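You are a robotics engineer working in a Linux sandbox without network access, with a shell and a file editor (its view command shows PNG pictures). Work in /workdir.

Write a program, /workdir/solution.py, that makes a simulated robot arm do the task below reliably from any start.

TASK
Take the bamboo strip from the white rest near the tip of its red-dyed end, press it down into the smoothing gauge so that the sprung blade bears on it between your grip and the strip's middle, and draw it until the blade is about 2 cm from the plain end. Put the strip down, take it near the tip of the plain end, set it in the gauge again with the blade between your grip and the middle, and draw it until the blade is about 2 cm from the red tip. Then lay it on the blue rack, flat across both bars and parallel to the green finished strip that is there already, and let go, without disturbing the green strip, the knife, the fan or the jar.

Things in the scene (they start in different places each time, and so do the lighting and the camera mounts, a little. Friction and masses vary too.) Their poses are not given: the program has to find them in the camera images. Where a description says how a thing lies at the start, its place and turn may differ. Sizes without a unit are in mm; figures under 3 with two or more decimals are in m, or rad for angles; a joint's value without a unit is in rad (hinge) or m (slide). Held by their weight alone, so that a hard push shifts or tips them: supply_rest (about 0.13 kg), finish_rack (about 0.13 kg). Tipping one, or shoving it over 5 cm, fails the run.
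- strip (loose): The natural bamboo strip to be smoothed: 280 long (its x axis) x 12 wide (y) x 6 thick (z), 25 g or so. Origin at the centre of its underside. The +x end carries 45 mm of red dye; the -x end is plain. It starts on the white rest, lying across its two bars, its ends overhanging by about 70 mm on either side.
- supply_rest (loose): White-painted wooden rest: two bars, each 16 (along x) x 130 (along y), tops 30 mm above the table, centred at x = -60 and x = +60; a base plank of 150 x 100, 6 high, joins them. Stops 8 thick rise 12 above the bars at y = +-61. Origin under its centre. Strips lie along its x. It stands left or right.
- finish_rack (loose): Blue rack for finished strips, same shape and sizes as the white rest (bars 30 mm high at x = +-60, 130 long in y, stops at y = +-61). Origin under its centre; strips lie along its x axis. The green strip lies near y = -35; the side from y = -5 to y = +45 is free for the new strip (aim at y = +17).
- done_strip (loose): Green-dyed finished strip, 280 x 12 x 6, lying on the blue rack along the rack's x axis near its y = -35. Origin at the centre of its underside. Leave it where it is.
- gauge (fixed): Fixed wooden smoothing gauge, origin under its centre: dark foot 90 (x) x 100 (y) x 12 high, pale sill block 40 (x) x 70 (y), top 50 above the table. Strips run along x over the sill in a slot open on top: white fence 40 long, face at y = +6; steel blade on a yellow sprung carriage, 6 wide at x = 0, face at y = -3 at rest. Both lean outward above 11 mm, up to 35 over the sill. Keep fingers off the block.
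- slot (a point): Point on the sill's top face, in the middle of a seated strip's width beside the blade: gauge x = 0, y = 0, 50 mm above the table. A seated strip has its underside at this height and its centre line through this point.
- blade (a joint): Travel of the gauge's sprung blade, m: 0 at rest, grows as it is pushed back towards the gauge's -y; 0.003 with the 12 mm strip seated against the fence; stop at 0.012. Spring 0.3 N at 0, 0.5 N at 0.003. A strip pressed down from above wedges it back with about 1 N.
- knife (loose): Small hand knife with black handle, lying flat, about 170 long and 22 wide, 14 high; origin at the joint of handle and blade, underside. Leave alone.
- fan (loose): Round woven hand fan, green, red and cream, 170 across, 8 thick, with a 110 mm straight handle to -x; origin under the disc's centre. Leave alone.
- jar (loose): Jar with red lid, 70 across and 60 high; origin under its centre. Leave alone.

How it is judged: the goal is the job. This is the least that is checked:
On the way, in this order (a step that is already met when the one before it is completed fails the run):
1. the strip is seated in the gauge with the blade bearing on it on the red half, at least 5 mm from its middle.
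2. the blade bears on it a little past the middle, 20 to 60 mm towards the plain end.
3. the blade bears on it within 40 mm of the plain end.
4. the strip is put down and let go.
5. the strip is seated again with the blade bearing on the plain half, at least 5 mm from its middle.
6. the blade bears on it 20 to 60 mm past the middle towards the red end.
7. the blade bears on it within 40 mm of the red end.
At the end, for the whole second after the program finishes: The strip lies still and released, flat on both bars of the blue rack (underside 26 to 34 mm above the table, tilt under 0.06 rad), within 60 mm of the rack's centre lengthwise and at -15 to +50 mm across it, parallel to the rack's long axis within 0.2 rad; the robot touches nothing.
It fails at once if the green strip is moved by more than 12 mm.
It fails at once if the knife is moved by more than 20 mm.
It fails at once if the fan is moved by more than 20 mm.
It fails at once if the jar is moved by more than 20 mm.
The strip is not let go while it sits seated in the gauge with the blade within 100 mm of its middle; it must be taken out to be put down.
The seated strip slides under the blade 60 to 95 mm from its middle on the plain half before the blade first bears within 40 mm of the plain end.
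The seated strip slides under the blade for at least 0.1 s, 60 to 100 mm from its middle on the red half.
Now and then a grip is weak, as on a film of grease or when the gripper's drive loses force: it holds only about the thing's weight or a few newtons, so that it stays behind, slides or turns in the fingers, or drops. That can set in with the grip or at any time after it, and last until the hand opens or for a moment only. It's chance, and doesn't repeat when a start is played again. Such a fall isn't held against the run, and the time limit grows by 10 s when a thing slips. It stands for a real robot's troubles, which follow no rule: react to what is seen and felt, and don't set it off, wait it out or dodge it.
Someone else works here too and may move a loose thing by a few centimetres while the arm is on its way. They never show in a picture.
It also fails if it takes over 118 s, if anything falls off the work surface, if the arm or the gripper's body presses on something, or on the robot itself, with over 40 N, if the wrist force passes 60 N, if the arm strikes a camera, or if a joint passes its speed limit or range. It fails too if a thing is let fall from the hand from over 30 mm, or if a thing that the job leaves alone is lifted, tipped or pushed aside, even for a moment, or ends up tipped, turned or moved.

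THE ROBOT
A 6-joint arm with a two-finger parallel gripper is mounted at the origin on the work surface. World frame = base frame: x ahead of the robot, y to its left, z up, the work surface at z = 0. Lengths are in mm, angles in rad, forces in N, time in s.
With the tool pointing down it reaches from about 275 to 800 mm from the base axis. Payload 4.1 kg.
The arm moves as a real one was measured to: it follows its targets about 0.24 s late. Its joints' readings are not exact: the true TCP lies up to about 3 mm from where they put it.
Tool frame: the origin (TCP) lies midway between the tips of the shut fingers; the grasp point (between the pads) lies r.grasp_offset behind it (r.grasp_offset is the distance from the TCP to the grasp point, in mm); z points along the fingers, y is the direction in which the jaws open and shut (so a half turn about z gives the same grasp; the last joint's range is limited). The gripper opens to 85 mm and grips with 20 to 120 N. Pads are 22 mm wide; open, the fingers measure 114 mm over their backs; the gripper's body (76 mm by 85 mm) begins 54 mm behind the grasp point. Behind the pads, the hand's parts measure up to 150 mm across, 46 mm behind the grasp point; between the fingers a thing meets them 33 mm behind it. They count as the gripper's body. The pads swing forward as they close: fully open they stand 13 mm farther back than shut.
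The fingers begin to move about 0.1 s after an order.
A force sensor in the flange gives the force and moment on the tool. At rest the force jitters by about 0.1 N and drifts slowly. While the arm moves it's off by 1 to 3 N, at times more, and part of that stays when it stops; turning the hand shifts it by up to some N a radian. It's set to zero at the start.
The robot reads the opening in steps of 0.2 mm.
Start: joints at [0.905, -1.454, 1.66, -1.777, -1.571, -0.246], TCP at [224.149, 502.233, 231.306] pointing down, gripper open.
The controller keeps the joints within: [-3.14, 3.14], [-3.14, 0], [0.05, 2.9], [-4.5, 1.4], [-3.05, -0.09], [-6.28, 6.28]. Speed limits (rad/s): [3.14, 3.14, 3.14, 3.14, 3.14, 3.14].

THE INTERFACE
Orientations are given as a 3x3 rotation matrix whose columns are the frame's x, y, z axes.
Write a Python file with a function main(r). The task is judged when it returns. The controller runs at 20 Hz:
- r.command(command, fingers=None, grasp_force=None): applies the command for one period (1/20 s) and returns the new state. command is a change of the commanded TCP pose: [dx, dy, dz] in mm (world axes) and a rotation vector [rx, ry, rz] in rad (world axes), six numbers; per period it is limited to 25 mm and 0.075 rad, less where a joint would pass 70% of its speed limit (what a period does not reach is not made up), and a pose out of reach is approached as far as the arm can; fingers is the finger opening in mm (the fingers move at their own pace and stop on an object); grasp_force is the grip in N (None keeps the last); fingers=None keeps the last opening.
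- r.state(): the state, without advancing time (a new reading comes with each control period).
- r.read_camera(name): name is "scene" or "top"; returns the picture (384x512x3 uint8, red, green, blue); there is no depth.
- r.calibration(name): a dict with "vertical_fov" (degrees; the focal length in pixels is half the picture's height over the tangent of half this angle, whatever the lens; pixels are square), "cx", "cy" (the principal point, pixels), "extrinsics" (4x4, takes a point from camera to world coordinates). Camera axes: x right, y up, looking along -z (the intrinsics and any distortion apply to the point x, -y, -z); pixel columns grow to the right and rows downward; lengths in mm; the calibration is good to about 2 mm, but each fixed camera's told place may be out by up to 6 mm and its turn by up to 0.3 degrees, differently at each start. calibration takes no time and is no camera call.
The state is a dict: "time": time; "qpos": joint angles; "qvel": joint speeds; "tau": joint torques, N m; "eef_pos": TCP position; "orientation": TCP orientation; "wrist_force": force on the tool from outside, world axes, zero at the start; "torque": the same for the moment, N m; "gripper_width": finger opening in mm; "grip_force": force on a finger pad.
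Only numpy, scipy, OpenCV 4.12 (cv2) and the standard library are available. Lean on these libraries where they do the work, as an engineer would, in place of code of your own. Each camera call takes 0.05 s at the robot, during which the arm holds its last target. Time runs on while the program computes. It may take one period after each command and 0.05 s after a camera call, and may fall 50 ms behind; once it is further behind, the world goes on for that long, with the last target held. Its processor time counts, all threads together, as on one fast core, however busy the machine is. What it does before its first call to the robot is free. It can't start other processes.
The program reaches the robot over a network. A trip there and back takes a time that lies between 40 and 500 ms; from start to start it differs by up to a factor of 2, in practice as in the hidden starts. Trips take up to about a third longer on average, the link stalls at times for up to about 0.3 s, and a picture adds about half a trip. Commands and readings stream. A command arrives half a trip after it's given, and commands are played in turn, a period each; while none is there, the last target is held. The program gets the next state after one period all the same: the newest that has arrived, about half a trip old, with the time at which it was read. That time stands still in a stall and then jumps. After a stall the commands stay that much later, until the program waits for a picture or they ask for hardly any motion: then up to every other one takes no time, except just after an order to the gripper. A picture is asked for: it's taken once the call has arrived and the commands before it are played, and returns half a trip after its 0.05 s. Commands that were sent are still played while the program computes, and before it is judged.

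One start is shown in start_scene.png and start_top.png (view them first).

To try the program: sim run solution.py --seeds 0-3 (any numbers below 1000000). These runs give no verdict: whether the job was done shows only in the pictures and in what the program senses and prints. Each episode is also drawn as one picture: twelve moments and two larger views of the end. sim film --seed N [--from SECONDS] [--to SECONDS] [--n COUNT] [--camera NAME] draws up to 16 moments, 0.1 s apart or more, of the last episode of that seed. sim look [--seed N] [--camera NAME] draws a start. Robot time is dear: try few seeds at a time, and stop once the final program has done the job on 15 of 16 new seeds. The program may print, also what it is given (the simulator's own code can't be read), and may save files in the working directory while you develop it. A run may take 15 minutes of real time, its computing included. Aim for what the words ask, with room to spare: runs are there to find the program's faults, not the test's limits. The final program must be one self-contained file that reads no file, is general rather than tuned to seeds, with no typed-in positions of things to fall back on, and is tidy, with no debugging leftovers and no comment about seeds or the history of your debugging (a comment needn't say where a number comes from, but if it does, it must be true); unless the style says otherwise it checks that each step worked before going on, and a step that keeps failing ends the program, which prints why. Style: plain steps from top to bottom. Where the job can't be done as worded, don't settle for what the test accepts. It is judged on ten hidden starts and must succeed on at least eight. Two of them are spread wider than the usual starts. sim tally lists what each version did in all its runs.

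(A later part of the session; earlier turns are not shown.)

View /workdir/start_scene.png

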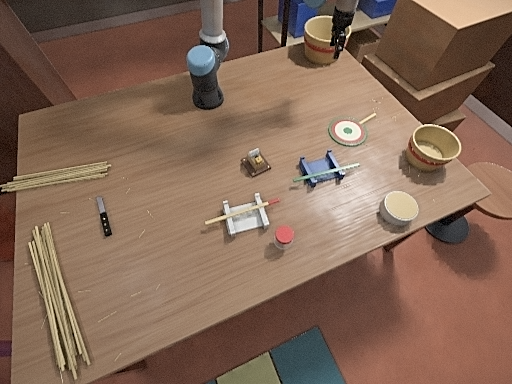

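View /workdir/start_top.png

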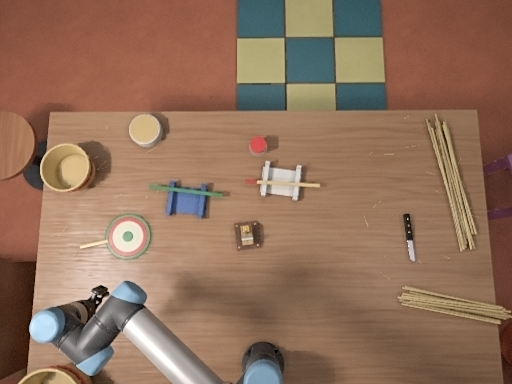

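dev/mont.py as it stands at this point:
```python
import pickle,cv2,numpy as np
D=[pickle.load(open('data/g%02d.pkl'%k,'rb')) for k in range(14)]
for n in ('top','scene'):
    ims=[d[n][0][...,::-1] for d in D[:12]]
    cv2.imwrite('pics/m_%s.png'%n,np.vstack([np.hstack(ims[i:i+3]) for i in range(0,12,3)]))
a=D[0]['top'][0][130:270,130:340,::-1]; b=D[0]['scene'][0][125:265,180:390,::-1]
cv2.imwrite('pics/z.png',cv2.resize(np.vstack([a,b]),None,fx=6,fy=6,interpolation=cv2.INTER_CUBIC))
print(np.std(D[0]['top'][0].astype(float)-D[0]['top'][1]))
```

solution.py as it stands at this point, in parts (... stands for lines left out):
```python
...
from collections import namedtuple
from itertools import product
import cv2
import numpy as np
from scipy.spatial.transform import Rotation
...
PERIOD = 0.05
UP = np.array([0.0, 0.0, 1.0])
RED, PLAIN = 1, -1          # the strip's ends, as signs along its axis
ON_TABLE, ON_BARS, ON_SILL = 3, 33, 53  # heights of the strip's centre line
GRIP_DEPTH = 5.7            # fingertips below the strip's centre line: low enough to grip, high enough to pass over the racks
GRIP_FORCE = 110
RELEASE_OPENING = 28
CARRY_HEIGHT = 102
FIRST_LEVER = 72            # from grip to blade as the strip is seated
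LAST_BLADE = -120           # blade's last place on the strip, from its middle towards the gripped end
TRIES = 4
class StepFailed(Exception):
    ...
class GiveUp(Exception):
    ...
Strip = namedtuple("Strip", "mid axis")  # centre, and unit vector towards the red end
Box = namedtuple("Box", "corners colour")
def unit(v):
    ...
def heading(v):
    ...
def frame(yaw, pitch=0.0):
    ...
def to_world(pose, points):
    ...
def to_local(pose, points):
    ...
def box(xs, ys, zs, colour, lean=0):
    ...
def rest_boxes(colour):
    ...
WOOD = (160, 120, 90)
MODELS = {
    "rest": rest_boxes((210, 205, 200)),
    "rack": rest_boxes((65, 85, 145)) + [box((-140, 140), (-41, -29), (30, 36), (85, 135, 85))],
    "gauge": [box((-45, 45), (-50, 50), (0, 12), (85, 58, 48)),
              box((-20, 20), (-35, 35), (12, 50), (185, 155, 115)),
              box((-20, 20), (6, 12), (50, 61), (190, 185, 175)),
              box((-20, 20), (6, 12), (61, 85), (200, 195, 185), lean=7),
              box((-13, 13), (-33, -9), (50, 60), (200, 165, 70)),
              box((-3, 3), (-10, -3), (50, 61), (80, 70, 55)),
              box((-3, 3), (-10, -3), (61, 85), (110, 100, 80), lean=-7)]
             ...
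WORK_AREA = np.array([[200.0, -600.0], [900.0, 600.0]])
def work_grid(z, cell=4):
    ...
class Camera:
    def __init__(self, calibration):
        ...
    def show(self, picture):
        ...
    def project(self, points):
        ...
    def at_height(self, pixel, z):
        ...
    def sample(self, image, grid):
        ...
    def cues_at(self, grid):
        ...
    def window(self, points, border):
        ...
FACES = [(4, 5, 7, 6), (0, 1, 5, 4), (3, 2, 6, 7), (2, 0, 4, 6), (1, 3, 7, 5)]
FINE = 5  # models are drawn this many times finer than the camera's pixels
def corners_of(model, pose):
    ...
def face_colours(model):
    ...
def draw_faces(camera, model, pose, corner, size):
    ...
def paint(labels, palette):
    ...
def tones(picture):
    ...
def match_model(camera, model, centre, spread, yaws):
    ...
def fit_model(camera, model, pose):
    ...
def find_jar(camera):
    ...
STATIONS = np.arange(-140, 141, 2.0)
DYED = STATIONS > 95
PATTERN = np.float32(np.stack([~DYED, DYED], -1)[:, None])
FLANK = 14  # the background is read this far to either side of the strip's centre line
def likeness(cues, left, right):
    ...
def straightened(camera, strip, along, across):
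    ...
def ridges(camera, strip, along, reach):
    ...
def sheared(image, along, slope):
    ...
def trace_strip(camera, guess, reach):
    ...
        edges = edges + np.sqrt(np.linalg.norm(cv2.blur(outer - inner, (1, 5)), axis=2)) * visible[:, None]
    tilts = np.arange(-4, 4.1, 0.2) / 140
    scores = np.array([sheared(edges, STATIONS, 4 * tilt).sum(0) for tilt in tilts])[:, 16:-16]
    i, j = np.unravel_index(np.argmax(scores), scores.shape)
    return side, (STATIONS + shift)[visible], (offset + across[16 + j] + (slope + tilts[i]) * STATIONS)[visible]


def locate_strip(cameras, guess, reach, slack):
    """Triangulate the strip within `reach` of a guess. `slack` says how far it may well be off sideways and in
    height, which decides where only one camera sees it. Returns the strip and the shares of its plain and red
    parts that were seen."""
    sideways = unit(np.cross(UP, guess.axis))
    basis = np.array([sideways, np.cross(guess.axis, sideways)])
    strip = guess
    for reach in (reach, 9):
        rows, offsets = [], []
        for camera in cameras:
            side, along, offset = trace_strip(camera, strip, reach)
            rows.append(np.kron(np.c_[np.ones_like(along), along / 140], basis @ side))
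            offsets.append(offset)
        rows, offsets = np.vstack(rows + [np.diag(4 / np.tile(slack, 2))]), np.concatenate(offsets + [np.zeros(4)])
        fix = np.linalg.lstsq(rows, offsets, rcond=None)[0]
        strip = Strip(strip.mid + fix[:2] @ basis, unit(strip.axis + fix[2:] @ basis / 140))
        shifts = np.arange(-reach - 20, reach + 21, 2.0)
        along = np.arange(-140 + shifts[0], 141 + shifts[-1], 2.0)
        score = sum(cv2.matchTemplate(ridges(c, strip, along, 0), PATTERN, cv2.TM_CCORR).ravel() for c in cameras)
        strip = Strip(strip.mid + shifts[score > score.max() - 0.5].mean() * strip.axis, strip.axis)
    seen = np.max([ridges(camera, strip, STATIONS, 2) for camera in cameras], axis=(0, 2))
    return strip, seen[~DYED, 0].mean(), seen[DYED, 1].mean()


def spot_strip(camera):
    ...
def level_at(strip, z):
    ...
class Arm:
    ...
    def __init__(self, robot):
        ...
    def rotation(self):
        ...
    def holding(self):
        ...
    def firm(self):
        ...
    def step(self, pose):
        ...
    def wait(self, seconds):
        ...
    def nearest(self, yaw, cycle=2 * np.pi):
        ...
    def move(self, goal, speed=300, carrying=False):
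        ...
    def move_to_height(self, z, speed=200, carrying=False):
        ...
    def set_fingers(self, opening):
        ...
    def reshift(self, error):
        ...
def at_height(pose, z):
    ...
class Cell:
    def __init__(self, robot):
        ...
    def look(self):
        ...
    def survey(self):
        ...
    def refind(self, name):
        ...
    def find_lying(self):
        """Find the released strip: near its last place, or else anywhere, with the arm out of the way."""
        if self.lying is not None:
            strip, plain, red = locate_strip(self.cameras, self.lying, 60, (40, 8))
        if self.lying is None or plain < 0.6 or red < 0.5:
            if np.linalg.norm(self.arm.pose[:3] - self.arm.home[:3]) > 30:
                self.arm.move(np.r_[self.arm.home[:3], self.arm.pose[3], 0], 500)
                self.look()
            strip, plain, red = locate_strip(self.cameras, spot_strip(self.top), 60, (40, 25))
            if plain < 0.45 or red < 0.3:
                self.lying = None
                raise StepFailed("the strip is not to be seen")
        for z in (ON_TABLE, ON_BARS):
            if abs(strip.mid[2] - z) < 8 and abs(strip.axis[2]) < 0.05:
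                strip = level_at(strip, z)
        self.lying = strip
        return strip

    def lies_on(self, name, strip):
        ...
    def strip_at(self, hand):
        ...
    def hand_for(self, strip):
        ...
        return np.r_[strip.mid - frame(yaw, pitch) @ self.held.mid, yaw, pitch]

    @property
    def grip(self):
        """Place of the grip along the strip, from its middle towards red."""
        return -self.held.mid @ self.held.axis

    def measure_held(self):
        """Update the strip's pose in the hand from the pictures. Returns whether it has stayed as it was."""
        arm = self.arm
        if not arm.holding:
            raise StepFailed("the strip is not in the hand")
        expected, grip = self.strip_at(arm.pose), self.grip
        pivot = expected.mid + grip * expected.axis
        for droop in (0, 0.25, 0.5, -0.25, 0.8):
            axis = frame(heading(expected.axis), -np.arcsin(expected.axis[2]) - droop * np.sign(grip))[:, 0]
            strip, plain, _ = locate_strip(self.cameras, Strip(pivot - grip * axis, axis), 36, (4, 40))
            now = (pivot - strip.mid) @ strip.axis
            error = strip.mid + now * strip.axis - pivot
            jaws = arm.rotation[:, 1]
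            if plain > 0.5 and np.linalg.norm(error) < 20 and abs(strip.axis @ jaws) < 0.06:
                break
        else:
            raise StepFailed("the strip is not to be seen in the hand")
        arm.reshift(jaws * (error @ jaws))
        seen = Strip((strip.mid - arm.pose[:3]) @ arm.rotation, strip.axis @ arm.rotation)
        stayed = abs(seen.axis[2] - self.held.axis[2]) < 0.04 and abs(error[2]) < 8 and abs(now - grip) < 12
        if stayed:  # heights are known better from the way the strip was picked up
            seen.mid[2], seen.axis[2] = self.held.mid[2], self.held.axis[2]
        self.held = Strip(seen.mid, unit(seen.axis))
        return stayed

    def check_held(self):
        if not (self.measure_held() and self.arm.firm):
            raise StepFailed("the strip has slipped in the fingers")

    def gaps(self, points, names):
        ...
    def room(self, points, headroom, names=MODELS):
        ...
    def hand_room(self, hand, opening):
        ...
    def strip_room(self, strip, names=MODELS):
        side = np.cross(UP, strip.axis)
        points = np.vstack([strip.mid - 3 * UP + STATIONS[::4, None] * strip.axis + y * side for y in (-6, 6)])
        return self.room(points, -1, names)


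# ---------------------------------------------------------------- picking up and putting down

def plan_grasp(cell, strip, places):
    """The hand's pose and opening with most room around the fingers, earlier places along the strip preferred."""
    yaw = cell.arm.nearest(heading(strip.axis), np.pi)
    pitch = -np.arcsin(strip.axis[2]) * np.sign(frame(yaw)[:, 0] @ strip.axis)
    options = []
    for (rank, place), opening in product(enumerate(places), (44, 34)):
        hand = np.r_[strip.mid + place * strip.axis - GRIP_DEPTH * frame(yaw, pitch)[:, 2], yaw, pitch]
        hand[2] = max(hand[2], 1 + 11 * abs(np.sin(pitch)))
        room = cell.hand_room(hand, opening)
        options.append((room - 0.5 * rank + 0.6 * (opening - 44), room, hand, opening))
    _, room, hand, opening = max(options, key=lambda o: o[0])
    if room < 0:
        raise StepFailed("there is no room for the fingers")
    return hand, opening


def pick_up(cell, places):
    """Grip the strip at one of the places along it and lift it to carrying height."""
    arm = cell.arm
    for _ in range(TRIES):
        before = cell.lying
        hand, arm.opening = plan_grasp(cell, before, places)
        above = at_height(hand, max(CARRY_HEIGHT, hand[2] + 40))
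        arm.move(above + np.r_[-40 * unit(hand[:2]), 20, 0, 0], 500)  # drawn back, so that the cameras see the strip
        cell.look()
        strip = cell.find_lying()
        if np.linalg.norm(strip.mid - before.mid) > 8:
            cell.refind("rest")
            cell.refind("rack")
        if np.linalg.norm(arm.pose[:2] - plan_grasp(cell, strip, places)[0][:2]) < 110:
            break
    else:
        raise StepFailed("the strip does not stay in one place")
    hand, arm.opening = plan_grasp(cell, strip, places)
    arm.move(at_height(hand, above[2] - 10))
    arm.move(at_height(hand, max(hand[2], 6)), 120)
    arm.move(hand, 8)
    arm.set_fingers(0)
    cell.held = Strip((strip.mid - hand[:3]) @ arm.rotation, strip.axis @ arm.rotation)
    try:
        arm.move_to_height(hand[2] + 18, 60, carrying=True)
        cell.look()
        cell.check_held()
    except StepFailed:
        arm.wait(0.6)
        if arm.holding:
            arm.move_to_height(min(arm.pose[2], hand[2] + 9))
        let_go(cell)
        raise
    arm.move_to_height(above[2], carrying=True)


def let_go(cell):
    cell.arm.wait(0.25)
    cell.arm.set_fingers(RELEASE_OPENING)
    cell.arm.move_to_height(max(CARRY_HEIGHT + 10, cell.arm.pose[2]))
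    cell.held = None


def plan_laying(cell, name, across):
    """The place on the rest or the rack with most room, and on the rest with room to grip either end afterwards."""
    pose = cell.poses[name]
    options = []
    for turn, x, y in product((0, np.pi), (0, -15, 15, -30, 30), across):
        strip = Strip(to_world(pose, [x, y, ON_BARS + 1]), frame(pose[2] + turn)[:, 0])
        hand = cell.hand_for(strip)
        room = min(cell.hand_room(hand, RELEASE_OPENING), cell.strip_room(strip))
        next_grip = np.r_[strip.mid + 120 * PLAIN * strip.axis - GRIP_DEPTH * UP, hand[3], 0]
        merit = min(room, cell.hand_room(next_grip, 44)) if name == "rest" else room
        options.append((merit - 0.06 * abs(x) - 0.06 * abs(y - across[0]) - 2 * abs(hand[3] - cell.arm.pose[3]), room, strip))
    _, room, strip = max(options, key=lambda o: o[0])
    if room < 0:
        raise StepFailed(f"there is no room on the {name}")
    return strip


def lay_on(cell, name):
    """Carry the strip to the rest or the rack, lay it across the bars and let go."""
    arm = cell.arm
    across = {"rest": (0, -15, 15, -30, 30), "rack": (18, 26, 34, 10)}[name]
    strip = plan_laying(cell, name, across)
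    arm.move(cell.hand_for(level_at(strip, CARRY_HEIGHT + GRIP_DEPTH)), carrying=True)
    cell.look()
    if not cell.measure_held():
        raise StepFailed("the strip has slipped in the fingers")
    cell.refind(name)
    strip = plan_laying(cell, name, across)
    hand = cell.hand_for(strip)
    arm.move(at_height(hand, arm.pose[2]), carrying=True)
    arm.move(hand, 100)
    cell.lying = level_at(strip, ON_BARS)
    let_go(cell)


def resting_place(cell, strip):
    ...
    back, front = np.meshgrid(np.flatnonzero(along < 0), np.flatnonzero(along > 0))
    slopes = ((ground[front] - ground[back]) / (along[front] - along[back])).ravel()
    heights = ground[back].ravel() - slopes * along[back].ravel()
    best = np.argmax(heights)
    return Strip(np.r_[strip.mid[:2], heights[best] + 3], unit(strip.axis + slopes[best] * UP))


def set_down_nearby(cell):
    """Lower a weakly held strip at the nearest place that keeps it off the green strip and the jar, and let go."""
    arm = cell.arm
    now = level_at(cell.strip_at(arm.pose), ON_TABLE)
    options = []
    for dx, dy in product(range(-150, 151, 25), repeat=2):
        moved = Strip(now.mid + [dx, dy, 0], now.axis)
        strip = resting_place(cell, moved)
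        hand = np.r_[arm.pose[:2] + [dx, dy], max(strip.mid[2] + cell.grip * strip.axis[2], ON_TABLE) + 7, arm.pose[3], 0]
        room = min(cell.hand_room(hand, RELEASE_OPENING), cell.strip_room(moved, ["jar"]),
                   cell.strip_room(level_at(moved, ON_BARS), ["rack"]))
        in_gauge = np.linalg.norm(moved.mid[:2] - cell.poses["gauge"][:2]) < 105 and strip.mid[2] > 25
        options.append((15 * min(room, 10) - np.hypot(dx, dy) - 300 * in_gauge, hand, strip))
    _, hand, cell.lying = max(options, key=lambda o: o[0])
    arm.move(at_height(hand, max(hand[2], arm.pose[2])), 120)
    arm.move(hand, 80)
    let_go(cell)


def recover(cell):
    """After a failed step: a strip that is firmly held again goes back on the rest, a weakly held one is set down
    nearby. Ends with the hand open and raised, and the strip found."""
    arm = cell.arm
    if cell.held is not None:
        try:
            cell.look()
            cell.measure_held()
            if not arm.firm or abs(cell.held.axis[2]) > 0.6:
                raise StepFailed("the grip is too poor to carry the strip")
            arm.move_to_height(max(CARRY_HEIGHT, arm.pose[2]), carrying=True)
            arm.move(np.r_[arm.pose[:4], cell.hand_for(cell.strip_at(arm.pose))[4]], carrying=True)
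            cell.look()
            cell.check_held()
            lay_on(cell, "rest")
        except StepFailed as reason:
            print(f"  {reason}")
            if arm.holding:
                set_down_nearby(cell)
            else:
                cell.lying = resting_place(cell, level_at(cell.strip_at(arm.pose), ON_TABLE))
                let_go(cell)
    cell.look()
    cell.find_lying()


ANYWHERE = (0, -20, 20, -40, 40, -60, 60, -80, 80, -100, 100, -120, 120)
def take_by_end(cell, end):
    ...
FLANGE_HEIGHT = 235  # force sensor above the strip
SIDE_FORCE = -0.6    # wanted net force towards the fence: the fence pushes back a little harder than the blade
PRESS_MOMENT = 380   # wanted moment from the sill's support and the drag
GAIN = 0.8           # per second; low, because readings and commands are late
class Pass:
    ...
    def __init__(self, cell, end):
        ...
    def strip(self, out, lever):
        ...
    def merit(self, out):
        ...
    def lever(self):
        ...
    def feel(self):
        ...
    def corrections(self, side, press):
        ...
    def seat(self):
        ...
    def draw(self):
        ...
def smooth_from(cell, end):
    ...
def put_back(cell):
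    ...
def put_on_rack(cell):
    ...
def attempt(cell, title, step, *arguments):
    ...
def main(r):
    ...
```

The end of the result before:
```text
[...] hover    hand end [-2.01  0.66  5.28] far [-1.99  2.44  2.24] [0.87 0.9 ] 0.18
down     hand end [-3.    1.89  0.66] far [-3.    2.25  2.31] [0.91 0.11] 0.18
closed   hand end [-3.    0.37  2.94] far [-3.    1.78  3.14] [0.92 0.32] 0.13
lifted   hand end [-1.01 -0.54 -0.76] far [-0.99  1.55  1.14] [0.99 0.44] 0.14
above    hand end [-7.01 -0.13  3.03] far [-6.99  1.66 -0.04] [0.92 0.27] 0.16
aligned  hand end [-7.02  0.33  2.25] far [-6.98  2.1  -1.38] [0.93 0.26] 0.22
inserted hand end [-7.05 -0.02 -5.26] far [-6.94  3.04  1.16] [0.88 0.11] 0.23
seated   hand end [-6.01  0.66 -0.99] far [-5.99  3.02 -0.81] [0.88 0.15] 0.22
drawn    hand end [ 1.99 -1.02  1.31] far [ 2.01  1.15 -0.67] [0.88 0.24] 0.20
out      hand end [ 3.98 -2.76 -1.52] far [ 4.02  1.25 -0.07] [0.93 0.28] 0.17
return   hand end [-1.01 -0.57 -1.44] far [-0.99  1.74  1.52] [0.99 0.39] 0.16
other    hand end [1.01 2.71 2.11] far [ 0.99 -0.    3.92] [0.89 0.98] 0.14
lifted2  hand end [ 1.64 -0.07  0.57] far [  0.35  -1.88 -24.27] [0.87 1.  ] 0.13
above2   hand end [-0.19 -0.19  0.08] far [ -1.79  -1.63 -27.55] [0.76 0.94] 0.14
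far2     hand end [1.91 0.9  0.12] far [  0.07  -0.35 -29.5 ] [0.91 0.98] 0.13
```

```bash
cd /workdir; sed -i 's/abs(seen.axis\[2\] - self.held.axis\[2\]) < 0.04 and abs(error\[2\]) < 8/abs(seen.axis[2] - self.held.axis[2]) < 0.055 and abs(error[2]) < 9/; s/abs(strip.mid\[2\] - z) < 8 and abs(strip.axis\[2\]) < 0.05/abs(strip.mid[2] - z) < 9 and abs(strip.axis[2]) < 0.06/' solution.py
cat > dev/harness.py <<'E'

import pickle,os,traceback,builtins
np.set_printoptions(precision=2,suppress=True,linewidth=200)
_main=main
REC=dict(log=[],pic=[],feel=[],ev=[])
NOW=[0]
def note(*a):
    REC['ev'].append('%5.1f '%NOW[0]+' '.join(str(x) for x in a))
def print(*a):
    builtins.print(*a); note('>>',*a)
class Wrap:
    def __init__(s,r): s.r=r
    def calibration(s,n): return s.r.calibration(n)
    def state(s): return s.r.state()
    def command(s,c,f=None,g=None):
        c,f,g=inject(c,f,g)
        st=s.r.command(c,f,g);NOW[0]=st['time'];REC['log'].append((f,st));return st
    def read_camera(s,n):
        im=s.r.read_camera(n);NOW[0]=s.r.state()['time'];REC['pic'].append((NOW[0],n,im));return im
def inject(c,f,g): return c,f,g
def spy(owner,name,fmt):
    f=getattr(owner,name) if owner else globals()[name]
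    def g(*a,**k):
        try: o=f(*a,**k)
        except StepFailed as e: note(name,'RAISED',e);raise
        t=fmt(a,o)
        if t is not None: note(name,t)
        return o
    if owner:setattr(owner,name,g)
    else: globals()[name]=g
spy(None,'locate_strip',lambda a,o:'r%d d=%s dax=%s -> %s %s seen %.2f %.2f'%(a[2],(o[0].mid-a[1].mid)@frame(heading(a[1].axis)),(o[0].axis-a[1].axis)@frame(heading(a[1].axis))*100,o[0].mid,o[0].axis,o[1],o[2]))
spy(Cell,'measure_held',lambda a,o:'%s grip %.1f held %s %s shift %s'%(o,a[0].grip,a[0].held.mid,a[0].held.axis*100,a[0].arm.shift))
spy(Cell,'refind',lambda a,o:'%s %s'%(a[1],a[0].poses[a[1]]))
spy(Cell,'survey',lambda a,o:str(a[0].poses))
spy(None,'plan_grasp',lambda a,o:'%s room %.1f'%(o,a[0].hand_room(*o)))
spy(None,'plan_laying',lambda a,o:'%s %s hand %s'%(a[1],to_local(a[0].poses[a[1]],o.mid),a[0].hand_for(o)))
spy(Pass,'seat',lambda a,o:'%s lever %.1f off %s'%(a[0].arm.pose,a[0].lever,(a[0].cell.strip_at(a[0].arm.pose).mid-a[0].slot)@frame(a[0].cell.poses['gauge'][2])))
spy(Pass,'draw',lambda a,o:'%s'%(a[0].arm.pose))
spy(Pass,'feel',lambda a,o:REC['feel'].append((NOW[0],a[0].lever,*o,*a[0].arm.pose[2:],a[0].arm.state['wrist_force'][2])))
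for nm in('set_down_nearby','let_go','recover','pick_up'): spy(None,nm,lambda a,o:'done %s'%a[0].arm.pose)
def main(r):
    REC['cal']={n:r.calibration(n) for n in('top','scene')}
    try:_main(Wrap(r))
    except Exception: builtins.print(traceback.format_exc())
    finally:
        k=len(os.listdir('/workdir/runs'))
        while True:
            try: f=open('/workdir/runs/r%03d.pkl'%k,'xb');break
            except FileExistsError:k+=1
        pickle.dump(REC,f);f.close();builtins.print('log',k)
E
cat > dev/ev.py <<'E'
import pickle,sys,numpy as np,cv2
np.set_printoptions(precision=3,suppress=True,linewidth=200)
d=pickle.load(open('runs/r%03d.pkl'%int(sys.argv[1]),'rb'));m=sys.argv[2] if len(sys.argv)>2 else 'e'
lo,hi=(float(sys.argv[3]),float(sys.argv[4])) if len(sys.argv)>3 else (0,999)
if 'e' in m:
    print('\n'.join(e for e in d['ev'] if lo<=float(e.split()[0])<=hi))
    w=[(round(s['time'],1),round(s['gripper_width'],1),round(s['grip_force'])) for i,(f,s) in enumerate(d['log']) if f==0 and i>20 and d['log'][i-20][0]==0 and s['grip_force']<95]
    print('weak:',w[:12],len(w))
if 'f' in m:
    for f in d['feel'][::4]:
        if lo<=f[0]<=hi: print(np.array(f))
if 'l' in m:
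    for f,s in d['log'][::2]:
        if lo<=s['time']<=hi: print('%.2f'%s['time'],s['eef_pos'].round(1),s['wrist_force'].round(1),(s['torque']*1000).round(),f,round(s['gripper_width'],1),round(s['grip_force']))
if 'p' in m:
    P=[p for p in d['pic']];T=[]
    for a,b in zip(P[0::2],P[1::2]):
        if lo<=b[0]<=hi:
            x=np.hstack([b[2][110:310,100:420],a[2][90:290,90:410]])[...,::-1].copy();x=cv2.resize(x,None,fx=1.45,fy=1.45,interpolation=cv2.INTER_CUBIC)
            cv2.putText(x,'%.1f'%b[0],(5,20),0,.7,(255,255,255),2);T.append(x)
    if len(T)%2:T.append(T[0]*0)
    cv2.imwrite('pics/z.png',np.vstack([np.hstack(T[i:i+2]) for i in range(0,len(T),2)]))
E
mkdir -p runs; cat > dev/go.sh <<'E'
cd /workdir; cat solution.py dev/harness.py $2 > dev/logged.py; sim run dev/logged.py --seeds $1
E
sh dev/go.sh 2; python3 dev/ev.py 0 ef
```

```text
seed 2: ran (79.33 s, 3.42 s of it while the program computed)
  peaks (forces smoothed over 0.04 s; joint_speed as a share of its limit): {'wrist_N': 5.34, 'joint_speed': 0.4}
  printed:
      1.2 s: find the strip
      1.2 s: smooth it, held by the red end
      blade 13 mm from the tip, fence and sill felt over 100% of the draw
     23.1 s: put it down
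     29.6 s: smooth it, held by the plain end
      failed: the strip has slipped in the fingers
     39.6 s: smooth it, held by the plain end
      the strip has slipped in the fingers
      blade 24 mm from the tip, fence and sill felt over 100% of the draw
     69.6 s: lay it on the rack
      on the rack at x = 1, y = 19, skew 0.02
     77.7 s: done
    log 0
seed 2 drawn, picture: /workdir/pics/film_17_2.png
1 run
  1.2 survey {'jar': array([796.,  -8.,   0.]), 'gauge': array([467.93,  23.79,   1.37]), 'rest': array([631.84, -73.71,   1.53]), 'rack': array([510.24, 227.29,   1.44])}
  1.2 >>   1.2 s: find the strip
  1.2 locate_strip r60 d=[ 1.    3.12 10.02] dax=[-0.08 -1.88  3.45] -> [634.59 -72.01  35.02] [-0.03  1.    0.03] seen 0.98 0.95
  1.2 >>   1.2 s: smooth it, held by the red end
  1.2 plan_grasp (array([630.94,  47.93,  27.3 ,   1.6 ,  -0.  ]), 44) room 15.0
  5.3 locate_strip r60 d=[-1.    0.16  1.29] dax=[-0.1  -0.5   4.35] -> [634.46 -73.02  34.29] [-0.03  1.    0.04] seen 0.97 0.95
  5.3 plan_grasp (array([631.41,  46.94,  27.3 ,   1.6 ,  -0.  ]), 44) room 15.0
  5.3 plan_grasp (array([631.41,  46.94,  27.3 ,   1.6 ,  -0.  ]), 44) room 15.0
  9.8 locate_strip r36 d=[-1.   -1.31 -1.79] dax=[-0.   -0.61  0.56] -> [635.8  -73.98  49.21] [-0.02  1.    0.01] seen 0.99 0.40
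  9.8 measure_held True grip 121.0 held [-121.      0.73    5.7 ] [100.    -0.61   0.  ] shift [-5.74  0.9   0.  ]
 10.5 pick_up done [633.46  47.   102.     1.6    0.  ]
 12.7 locate_strip r36 d=[-1.   -1.09 -6.15] dax=[-0.03 -0.41  2.31] -> [459.15 -25.45  96.55] [0.2  0.98 0.02] seen 1.00 0.35
 12.7 measure_held True grip 122.0 held [-122.01    1.25    5.7 ] [99.99 -1.02  0.  ] shift [-7.3  1.2  0. ]
 17.9 seat [482.89 104.83  45.96   1.38   0.  ] lever 82.4 off [-39.61   1.3   -1.34]
 23.1 locate_strip r36 d=[ 6.99 -1.01  1.44] dax=[-0.    0.41  0.4 ] -> [492.35 148.36  52.14] [0.2  0.98 0.01] seen 0.86 0.15
 23.1 measure_held True grip 115.0 held [-115.02    0.7     5.7 ] [100.    -0.61   0.  ] shift [-7.84  1.31  0.  ]
 23.1 >>   blade 13 mm from the tip, fence and sill felt over 100% of the draw
 23.1 draw [514.86 261.21  45.96   1.38  -0.01]
 23.1 >>  23.1 s: put it down
 23.9 plan_laying rest [ 0.  0. 34.] hand [636.72  41.2   28.3    1.53   0.  ]
 26.4 locate_strip r36 d=[-5.    2.11  3.33] dax=[-0.01 -0.03  1.48] -> [629.52 -78.62 111.03] [0.04 1.   0.01] seen 0.99 0.46
 26.4 measure_held True grip 120.0 held [-120.      0.77    5.7 ] [100.    -0.64   0.  ] shift [-5.76  1.23  0.  ]
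 26.4 refind rest [632.62 -74.79   1.54]
 26.4 plan_laying rest [ 0.  0. 34.] hand [636.78  45.15  28.3    1.54   0.  ]
 29.6 let_go done [636.78  45.15 112.     1.54   0.  ]
 29.6 >>  29.6 s: smooth it, held by the plain end
 29.6 plan_grasp (array([ 628.46, -194.71,   27.3 ,    1.54,    0.  ]), 44) room 15.0
 32.0 locate_strip r60 d=[ 3.   -0.16  1.91] dax=[-0.04 -1.    2.48] -> [632.88 -71.79  34.91] [0.04 1.   0.02] seen 0.97 0.99
 32.0 plan_grasp (array([ 627.53, -191.67,   27.3 ,    1.53,   -0.  ]), 44) room 15.0
 32.0 plan_grasp (array([ 627.53, -191.67,   27.3 ,    1.53,   -0.  ]), 44) room 15.0
 36.5 locate_strip r36 d=[ 0.   -1.16  0.59] dax=[-0.   -0.26  0.18] -> [634.04 -71.84  51.59] [0.05 1.   0.  ] seen 0.92 0.99
 36.5 measure_held True grip -120.0 held [120.    -0.31   5.7 ] [100.    -0.26   0.  ] shift [-6.62  1.27  0.  ]
 37.2 pick_up done [ 628.38 -191.71  102.      1.53    0.  ]
 39.6 locate_strip r36 d=[-2.   -1.05 -9.66] dax=[-0.02 -0.17  2.01] -> [478.02  68.68  93.04] [0.2  0.98 0.02] seen 0.92 0.87
 39.6 measure_held False grip -117.9 held [118.    -0.5   -3.96] [99.98 -0.42  2.01] shift [-7.45  1.43  0.  ]
 39.6 seat RAISED the strip has slipped in the fingers
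 39.6 >>   failed: the strip has slipped in the fingers
 39.6 >>  39.6 s: smooth it, held by the plain end
 41.0 locate_strip r36 d=[0.81 0.54 9.33] dax=[ 0.01 -0.04 -0.86] -> [477.65  69.58 102.37] [0.2  0.98 0.01] seen 0.92 0.92
 41.0 measure_held False grip -118.9 held [118.81  -0.55   5.37] [99.99 -0.47  1.15] shift [-6.87  1.32  0.  ]
 42.8 locate_strip r36 d=[1.   0.27 0.45] dax=[-0.   -0.01 -0.21] -> [477.6   70.67 106.45] [ 0.2   0.98 -0.  ] seen 0.92 0.93
 42.8 measure_held True grip -119.9 held [119.81  -0.57   5.37] [99.99 -0.48  1.15] shift [-6.59  1.26  0.  ]
 42.8 plan_laying rest [ 0.  0. 34.] hand [ 628.46 -194.58   30.01    1.54    0.01]
 45.3 locate_strip r36 d=[3.   2.27 9.68] dax=[-0.02  0.35 -2.06] -> [630.45 -71.71 117.38] [ 0.03  1.   -0.02] seen 0.91 1.00
 45.3 measure_held False grip -122.6 held [122.71  -0.16  15.08] [100.    -0.13  -0.9 ] shift [-4.75  1.21  0.  ]
 45.3 >>   the strip has slipped in the fingers
 48.4 let_go done [ 626.62 -194.52  112.      1.54    0.  ]
 48.4 set_down_nearby done [ 626.62 -194.52  112.      1.54    0.  ]
 49.6 locate_strip r60 d=[-3.   -0.2   2.41] dax=[-0.11  4.46 -1.73] -> [630.55 -74.71  35.41] [-0.01  1.   -0.02] seen 0.97 0.97
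 49.6 recover done [ 626.62 -194.52  112.      1.54    0.  ]
 49.6 plan_grasp (array([ 632.16, -194.7 ,   27.3 ,    1.58,    0.  ]), 44) room 15.0
 51.5 locate_strip r60 d=[0.   0.55 1.65] dax=[-0.07 -2.41  2.74] -> [630.   -74.72  34.65] [0.01 1.   0.03] seen 0.97 0.99
 51.5 plan_grasp (array([ 628.72, -194.71,   27.3 ,    1.56,   -0.  ]), 44) room 15.0
 51.5 plan_grasp (array([ 628.72, -194.71,   27.3 ,    1.56,   -0.  ]), 44) room 15.0
 55.8 locate_strip r36 d=[ 0.   -2.39  0.78] dax=[-0.    0.03  0.24] -> [632.39 -74.74  51.78] [0.01 1.   0.  ] seen 0.95 0.99
 55.8 measure_held True grip -120.0 held [120.     0.04   5.7 ] [100.     0.03   0.  ] shift [-7.18  1.23  0.  ]
 56.5 pick_up done [ 631.15 -194.74  102.      1.56    0.  ]
 59.0 locate_strip r36 d=[-1.   -0.13 -2.21] dax=[-0.   -0.13  0.16] -> [477.32  69.84 100.49] [0.2  0.98 0.  ] seen 0.90 0.92
 59.0 measure_held True grip -119.0 held [119.    -0.11   5.7 ] [100.    -0.09   0.  ] shift [-7.15  1.23  0.  ]
 64.2 seat [450.64 -57.19  45.87   1.37   0.  ] lever 82.8 off [36.2   1.01 -1.43]
 69.6 locate_strip r36 d=[ 3.99  0.44 -0.61] dax=[-0.   -0.8   0.58] -> [443.5  -89.58  49.99] [ 0.2   0.98 -0.  ] seen 0.86 0.99
 69.6 measure_held True grip -123.0 held [123.   -1.1   5.7] [100.   -0.9   0. ] shift [-5.75  0.95  0.  ]
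 69.6 >>   blade 24 mm from the tip, fence and sill felt over 100% of the draw
 69.6 draw [ 418.47 -210.05   45.87    1.37    0.01]
 69.6 >>  69.6 s: lay it on the rack
 70.5 plan_laying rack [-0. 18. 34.] hand [476.52 107.64  28.3    1.45   0.  ]
 73.4 locate_strip r36 d=[-5.   -0.42  0.94] dax=[-0.    0.18  0.91] -> [492.16 224.6  108.64] [0.13 0.99 0.01] seen 0.89 1.00
 73.4 measure_held True grip -118.0 held [118.    -0.85   5.7 ] [100.    -0.72   0.  ] shift [-6.38  1.03  0.  ]
 73.4 refind rack [509.86 227.37   1.45]
 73.4 plan_laying rack [ 0. 18. 34.] hand [477.33 112.52  28.3    1.45   0.  ]
 76.3 let_go done [477.33 112.52 112.     1.45   0.  ]
 77.7 locate_strip r60 d=[1.   0.63 1.68] dax=[-0.02  1.73  0.3 ] -> [491.5  230.68  34.68] [0.11 0.99 0.  ] seen 0.97 0.95
 77.7 >>   on the rack at x = 1, y = 19, skew 0.02
 77.7 >>  77.7 s: done
weak: [] 0
[15.25  72.     0.588 11.152 48.3    1.383  0.    -0.376]
[15.45  72.8    0.542  7.781 48.12   1.383  0.     0.632]
[15.633 73.6    0.596 17.058 47.94   1.383  0.     0.692]
[15.833 74.4    0.532 30.06  47.76   1.383  0.     0.494]
[16.042 75.2    0.484 40.281 47.58   1.383  0.     0.791]
[16.258 76.     0.511 29.279 47.4    1.383  0.     0.01 ]
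[16.375 76.8    0.535 30.974 47.22   1.383  0.    -0.393]
[16.642 77.6    0.528 28.257 47.04   1.383  0.     0.084]
[16.792 78.4    0.519 40.154 46.86   1.383  0.    -0.262]
[17.058 79.2    0.525 71.818 46.68   1.383  0.    -0.15 ]
[ 17.192  80.      0.496 104.549  46.5     1.383   0.      0.06 ]
[ 17.45   80.8     0.51  153.583  46.32    1.383   0.      0.076]
[ 17.658  81.6     0.455 194.78   46.14    1.383   0.      0.401]
[ 17.858  82.4    -0.327 287.327  45.96    1.383   0.      1.03 ]
[ 17.925  82.612  -0.488 311.255  45.96    1.383  -0.      1.007]
[ 18.183  84.488  -1.142 396.283  45.96    1.383  -0.      1.786]
[ 18.392  89.775  -1.495 452.457  45.96    1.383  -0.      2.102]
[ 18.558  99.199  -1.519 468.279  45.96    1.384   0.      1.95 ]
[ 18.8   109.28   -1.371 471.017  45.96    1.384   0.001   2.077]
[ 18.967 119.361  -1.061 438.877  45.96    1.385   0.001   1.361]
[ 19.208 129.443  -0.324 339.739  45.96    1.385   0.001   1.702]
[ 19.392 139.524  -0.094 300.659  45.96    1.385   0.001   0.886]
[ 19.6   149.605   0.063 264.341  45.96    1.384   0.      1.198]
[ 19.8   159.686   0.145 233.53   45.96    1.384  -0.      0.948]
[ 20.    169.767   0.208 212.349  45.96    1.383  -0.001  -0.175]
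[ 20.2   179.848   0.136 207.153  45.96    1.382  -0.002   0.11 ]
[ 20.4   189.929   0.022 214.409  45.96    1.382  -0.003   0.232]
[ 20.6   200.011  -0.242 234.076  45.96    1.381  -0.004   0.259]
[ 20.775 210.092  -0.422 245.742  45.96    1.381  -0.005   0.264]
[ 20.992 220.173  -0.486 261.914  45.96    1.381  -0.005  -0.234]
[ 21.183 230.254  -0.489 267.263  45.96    1.381  -0.006   0.551]
[ 21.383 237.806  -0.485 265.942  45.96    1.38   -0.007  -0.261]
[ 21.6   241.186  -0.48  263.671  45.96    1.38   -0.007   0.614]
[ 21.783 241.997  -0.445 267.609  45.96    1.38   -0.008   0.262]
[61.683 72.6    0.561 12.572 48.165  1.374  0.    -0.12 ]
[61.842 73.4    0.598  5.013 47.985  1.374  0.    -0.08 ]
[62.042 74.2    0.565 29.92  47.805  1.374  0.    -0.338]
[62.292 75.     0.542 23.867 47.625  1.374  0.    -0.14 ]
[62.45  75.8    0.551 25.207 47.445  1.374  0.     0.22 ]
[62.667 76.6    0.505 30.762 47.265  1.374  0.     0.131]
[62.892 77.4    0.524 20.429 47.085  1.374  0.    -0.437]
[63.033 78.2    0.526 21.983 46.905  1.374  0.    -0.495]
[63.267 79.     0.488 41.341 46.725  1.374  0.    -0.096]
[63.442 79.8    0.501 72.962 46.545  1.374  0.    -0.056]
[ 63.683  80.6     0.003 135.124  46.365   1.374   0.      0.459]
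[ 63.875  81.4    -0.234 191.547  46.185   1.374   0.      0.881]
[ 64.092  82.2    -0.564 250.571  46.005   1.374   0.      1.005]
[ 64.183  82.8    -0.681 276.82   45.87    1.374   0.      1.366]
[ 64.433  83.243  -0.777 339.489  45.87    1.373   0.      1.632]
[ 64.617  85.763  -0.784 371.845  45.87    1.373   0.001   1.747]
[ 64.817  92.005  -0.694 410.502  45.87    1.373   0.001   2.239]
[ 64.992 101.706  -0.642 413.469  45.87    1.373   0.      1.952]
[ 65.192 111.572  -0.585 399.618  45.87    1.373   0.      1.076]
[ 65.408 121.438  -0.545 363.391  45.87    1.373   0.      1.607]
[ 65.617 131.303  -0.531 332.371  45.87    1.373   0.      1.089]
[ 65.817 141.169  -0.479 308.069  45.87    1.373   0.001   0.365]
[ 66.033 151.034  -0.49  278.001  45.87    1.373   0.001  -0.146]
[ 66.208 160.9    -0.492 267.984  45.87    1.374   0.002   0.582]
[ 66.408 170.766  -0.567 267.659  45.87    1.374   0.002   0.399]
[ 66.575 180.631  -0.509 259.902  45.87    1.374   0.003   0.521]
[ 66.825 190.497  -0.467 254.634  45.87    1.374   0.003   0.066]
[ 67.025 200.362  -0.444 232.51   45.87    1.374   0.004   0.132]
[ 67.242 210.228  -0.454 251.817  45.87    1.374   0.005   0.326]
[ 67.4   220.094  -0.433 254.48   45.87    1.374   0.006  -0.256]
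[ 67.625 229.796  -0.399 263.919  45.87    1.374   0.006   0.393]
[ 67.833 236.037  -0.449 268.603  45.87    1.375   0.007   0.515]
[ 68.033 238.558  -0.389 267.318  45.87    1.375   0.007   0.01 ]
```

```bash
cd /workdir; python3 dev/ev.py 0 l 37.8 41.2;  python3 dev/ev.py 0 l 5 16; python3 -c "
import pickle;d=pickle.load(open('runs/r000.pkl','rb'));print([(round(p[0],2),p[1][0]) for p in d['pic']])"
```

```text
37.89 [ 614.6 -184.5  100.1] [-0.1 -0.2  0.4] [-67. -28.   7.] 0 8.0 108
37.99 [ 608.2 -179.1  100.9] [-0.5  0.2 -0.3] [-12.  19.   1.] 0 8.0 108
38.10 [ 601.  -173.2  101.2] [ 0.7 -1.5 -1. ] [-114.  -95.   -9.] 0 8.0 108
38.17 [ 592.8 -166.3  101.1] [ 1.4 -0.3 -1.4] [-112.  -80.   -3.] 0 8.0 108
38.26 [ 580.4 -155.9  101. ] [ 0.3 -1.5 -0.1] [-97. -74.  -8.] 0 8.0 108
38.38 [ 558.9 -137.8  100.8] [ 0.8 -0.1 -0.4] [-65. -41.  -1.] 0 8.0 108
38.49 [ 534.8 -117.5  100.4] [ 0.4 -0.4 -1.4] [-41.   1.  -1.] 0 8.0 108
38.58 [ 517.1 -102.8  100. ] [ 0.3  0.1 -0.6] [-20.  13.  -3.] 0 8.0 108
38.66 [500.2 -88.7  99.5] [-0.1  0.7 -1.4] [-6. 45.  5.] 0 8.0 108
39.78 [447.1 -45.5  97. ] [ 0.2 -1.1 -1. ] [-29.   7. -14.] 0 8.0 108
39.90 [447.1 -45.5  97. ] [-0.2 -0.7 -0.8] [-30.   8. -11.] 0 8.0 108
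40.00 [447.1 -45.5  97. ] [ 0.2 -1.1 -1.1] [-27.   7. -13.] 0 8.0 108
41.19 [447.1 -45.5  97. ] [-0.1 -1.2 -0.7] [-27.   3. -15.] 0 8.0 108
5.53 [587.4  45.9 122. ] [0.7 0.6 0.2] [-9. -6.  9.] 44 44.0 0
5.64 [587.4  45.9 122. ] [0.9 0.7 0.4] [-6. -1.  8.] 44 44.0 0
5.72 [587.4  45.9 122. ] [0.6 0.5 0.1] [-9.  1.  9.] 44 44.0 0
5.82 [587.4  45.9 122. ] [0.8 0.6 0.1] [-3. -3. 12.] 44 44.0 0
5.91 [587.7  45.9 121.8] [0.5 0.9 0.5] [-2. 24. 16.] 44 44.0 0
5.99 [589.4  46.  120.6] [-0.3  0.6  0.6] [-12.  46.  14.] 44 44.0 0
6.13 [597.2  46.3 115. ] [-0.3  0.   0.3] [-3. 27. -2.] 44 44.0 0
6.23 [605.6  46.7 108.9] [0.7 0.  0.1] [ 2. -1.  0.] 44 44.0 0
6.34 [614.5  47.2 102.1] [ 0.3  0.7 -0.5] [  3. -38.   7.] 44 44.0 0
6.44 [620.5  47.5  97.4] [0.1 0.5 0.3] [  2. -61.   3.] 44 44.0 0
6.53 [623.8  47.6  94.6] [-0.1 -0.4 -0.3] [ -5. -34.   2.] 44 44.0 0
6.62 [625.8  47.8  91.2] [-0.4  0.1 -0.1] [ -1. -26.   8.] 44 44.0 0
6.73 [627.1  47.8  84.7] [ 1.2  0.4 -0.1] [-6.  1.  8.] 44 44.0 0
6.83 [627.5  47.9  77.4] [0.7 0.4 1.3] [ -6. -21.  -0.] 44 44.0 0
6.88 [627.7  47.9  72. ] [1.2 0.6 0.9] [-6. -9. 20.] 44 44.0 0
6.99 [627.8  47.9  61.1] [ 0.3 -0.1  0.9] [  1. -16.   3.] 44 44.0 0
7.14 [627.9  47.9  46.1] [1.6 1.2 0.5] [ -9. -11.  21.] 44 44.0 0
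7.22 [627.8  47.9  39.2] [-0.2  0.4 -0.4] [-3. -7.  3.] 0 44.0 0
7.34 [627.7  47.9  32.6] [-0.9  1.  -0.8] [-11.  -2.  12.] 0 44.0 0
7.44 [627.7  47.9  29.7] [0.3 0.5 0.1] [-15.  -9.  13.] 0 44.0 0
7.52 [627.7  47.9  28.6] [ 0.1  0.6 -0.4] [-12. -10.   7.] 0 44.0 0
7.62 [627.7  47.9  27.9] [-0.3  0.6 -0.3] [ -6. -17.   9.] 0 39.3 0
7.72 [627.7  47.9  27.6] [ 0.2  0.5 -0.6] [ 1. -8.  3.] 0 25.8 0
7.82 [627.7  47.9  27.4] [-0.5  0.5  0.2] [-34. 133. -23.] 0 11.0 28
7.93 [627.8  47.9  27.5] [-0.4  0.2  1.3] [-15.  70.  -9.] 0 8.0 108
8.03 [627.8  47.9  27.4] [-0.2  0.5  1.3] [-19.  72. -15.] 0 8.0 108
8.14 [627.8  47.9  27.4] [-0.4  0.7  1.3] [-18.  83. -10.] 0 8.0 108
8.22 [627.8  47.9  27.4] [-0.5  0.4  1.1] [-19.  82. -18.] 0 8.0 108
8.31 [627.8  47.9  27.4] [-0.3  0.7  1.1] [-21.  84. -13.] 0 8.0 108
8.38 [627.8  47.9  27.4] [-0.5  0.6  1.1] [-15.  77. -17.] 0 8.0 108
8.52 [627.8  47.9  27.5] [0.1 0.2 0.7] [-29.  -9.   9.] 0 8.0 108
8.61 [627.7  47.9  28.4] [ 0.1 -0.2 -1.1] [39. -8.  4.] 0 8.0 108
8.71 [627.6  47.9  31.1] [ 0.1  0.  -1.7] [39. -5. -2.] 0 8.0 108
8.83 [627.7  47.9  36.5] [ 0.5 -0.3  0. ] [37. -8.  3.] 0 8.0 108
10.03 [627.7  47.9  45.3] [-0.1 -0.  -0.2] [40. -5.  2.] 0 8.0 108
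10.17 [627.7  47.9  45.3] [-0.1  0.1 -0.5] [31.  1.  3.] 0 8.0 108
10.27 [627.7  47.9  45.3] [ 0.1 -0.1 -0.8] [38.  1.  1.] 0 8.0 108
10.38 [627.7  47.9  45.4] [-0.3  0.1 -0.8] [37.  1. -1.] 0 8.0 108
10.47 [627.6  47.9  47. ] [-0.4 -0.1 -1.5] [47.  6.  2.] 0 8.0 108
10.51 [627.6  47.9  48.7] [ 0.   0.3 -1.3] [39.  1.  3.] 0 8.0 108
10.67 [627.7  47.9  62.4] [ 0.9  1.3 -1.2] [28. -9. 13.] 0 8.0 108
10.75 [627.9  47.9  72.6] [ 0.7  0.1 -1.1] [34.  1. -6.] 0 8.0 108
10.88 [628.   47.9  86.8] [-0.5  0.3 -0.6] [37.  5. 11.] 0 8.0 108
10.91 [628.   47.9  89.9] [ 0.7 -0.5  0. ] [ 25. -20.   7.] 0 8.0 108
11.01 [626.7  48.3  96.1] [ 1.1 -0.7  0.3] [ 18. -76.  -8.] 0 8.0 108
11.17 [615.2  51.8  99.9] [ 0.8  0.4 -0.3] [  4. -99.   7.] 0 8.0 108
11.27 [602.8  55.8 100.6] [ 1.3  0.5 -0.3] [  9. -73.  14.] 0 8.0 108
11.32 [594.4  58.4 100.6] [ 0.4 -0.9 -0.6] [ 16. -90.  -4.] 0 8.0 108
11.40 [581.1  62.6 100.5] [ 1.  -0.   0.1] [  7. -80.  18.] 0 8.0 108
11.57 [543.6  74.6  99.8] [ 1.   0.3 -1. ] [40.  4.  9.] 0 8.0 108
11.68 [521.9  81.5  99.2] [-1.3 -0.6 -0.9] [ 61.  38. -10.] 0 8.0 108
12.85 [476.4  95.3  97. ] [ 0.6 -0.4 -0.4] [44. -5. -6.] 0 8.0 108
12.93 [476.4  95.3  97. ] [ 0.5 -0.7 -0.7] [43. -7. -8.] 0 8.0 108
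13.05 [476.4  95.3  97. ] [ 0.9 -0.1 -0.6] [ 42.  -4. -11.] 0 8.0 108
13.16 [476.4  95.3  97. ] [ 0.3 -0.2 -0.7] [39. -1.  2.] 0 8.0 108
13.19 [476.4  95.3  96.9] [ 0.6 -0.6 -0.8] [43. -4. -7.] 0 8.0 108
13.28 [476.3  95.3  96.5] [0.7 0.2 0.1] [42. -8.  6.] 0 8.0 108
13.46 [476.   95.4  93.8] [-0.  -0.8 -0.2] [ 40. -16. -13.] 0 8.0 108
13.51 [475.9  95.4  93.2] [-0.1  0.   0.1] [ 37. -22.  -5.] 0 8.0 108
13.60 [475.9  95.4  92.3] [-0.1 -0.4 -0.2] [ 35. -15.  -1.] 0 8.0 108
13.72 [475.8  95.4  91.1] [ 0.7 -0.2 -0.4] [39. -6.  3.] 0 8.0 108
13.85 [475.8  95.4  89.3] [ 0.7 -0.7 -0.4] [40. -3.  4.] 0 8.0 108
13.93 [475.8  95.4  87.9] [ 1.2  0.2 -0.6] [42. -1.  3.] 0 8.0 108
14.03 [475.8  95.4  85.7] [-0.2 -0.1 -0.6] [ 39. -12.  -1.] 0 8.0 108
14.12 [475.8  95.4  83.4] [ 0.4  0.3 -0.7] [ 36. -10.   6.] 0 8.0 108
14.26 [475.8  95.4  79.2] [ 0.6  0.1 -0.4] [35. -1.  4.] 0 8.0 108
14.36 [475.8  95.4  76.1] [ 0.2 -0.1  0. ] [ 44. -20.  -1.] 0 8.0 108
14.45 [475.8  95.4  73. ] [-0.   0.2  0. ] [ 34.  82. -29.] 0 8.0 108
14.55 [475.8  95.4  69.6] [-0.6  0.3 -0.2] [ 24. 120. -42.] 0 8.0 108
14.64 [475.8  95.4  66.6] [0.1 0.9 0.5] [ 34. 131. -43.] 0 8.0 108
14.74 [475.8  95.4  63.3] [-0.1  0.6  1.7] [-17. 147. -30.] 0 8.0 108
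14.84 [476.   95.3  60.6] [-0.7  0.3  5.4] [-228.  199.  -48.] 0 8.0 109
14.95 [475.8  95.4  57.4] [-0.4  0.3 -0.3] [ 52. 134. -30.] 0 8.0 108
15.04 [475.7  95.4  55. ] [-0.9  0.5  0.2] [ 61. 151. -37.] 0 8.0 108
15.15 [475.7  95.4  52.6] [-1.2  0.6  0.4] [ 56. 119. -37.] 0 8.0 108
15.25 [475.7  95.4  50.8] [-0.5  0.3 -0.4] [ 53. 131. -41.] 0 8.0 108
15.34 [475.7  95.4  49.7] [-0.2  0.6 -0. ] [ 57. 135. -30.] 0 8.0 108
15.45 [475.7  95.4  48.9] [0.  0.2 0.6] [ 54. 122. -31.] 0 8.0 108
15.53 [475.7  95.4  48.6] [-0.6  0.6  0.7] [ 49. 126. -33.] 0 8.0 108
15.63 [475.7  95.4  48.4] [-0.6  1.   0.7] [ 48. 136. -37.] 0 8.0 108
15.72 [475.7  95.5  48.3] [-0.2  0.2  0.6] [ 29. 122. -31.] 0 8.0 108
15.83 [475.7  95.8  48.2] [-0.4  0.6  0.5] [ 32. 125. -30.] 0 8.0 108
15.96 [475.7  96.2  48.1] [-0.4  1.   0.8] [ 26. 117. -28.] 0 8.0 108
[(0.78, 's'), (1.23, 't'), (4.73, 's'), (5.29, 't'), (9.31, 's'), (9.81, 't'), (12.24, 's'), (12.72, 't'), (22.62, 's'), (23.12, 't'), (26.04, 's'), (26.37, 't'), (31.52, 's'), (31.98, 't'), (35.98, 's'), (36.5, 't'), (39.17, 's'), (39.64, 't'), (40.45, 's'), (41.01, 't'), (42.38, 's'), (42.82, 't'), (44.84, 's'), (45.31, 't'), (49.16, 's'), (49.62, 't'), (51.02, 's'), (51.47, 't'), (55.29, 's'), (55.83, 't'), (58.53, 's'), (59.01, 't'), (69.06, 's'), (69.58, 't'), (72.89, 's'), (73.37, 't'), (77.2, 's'), (77.69, 't')]
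```

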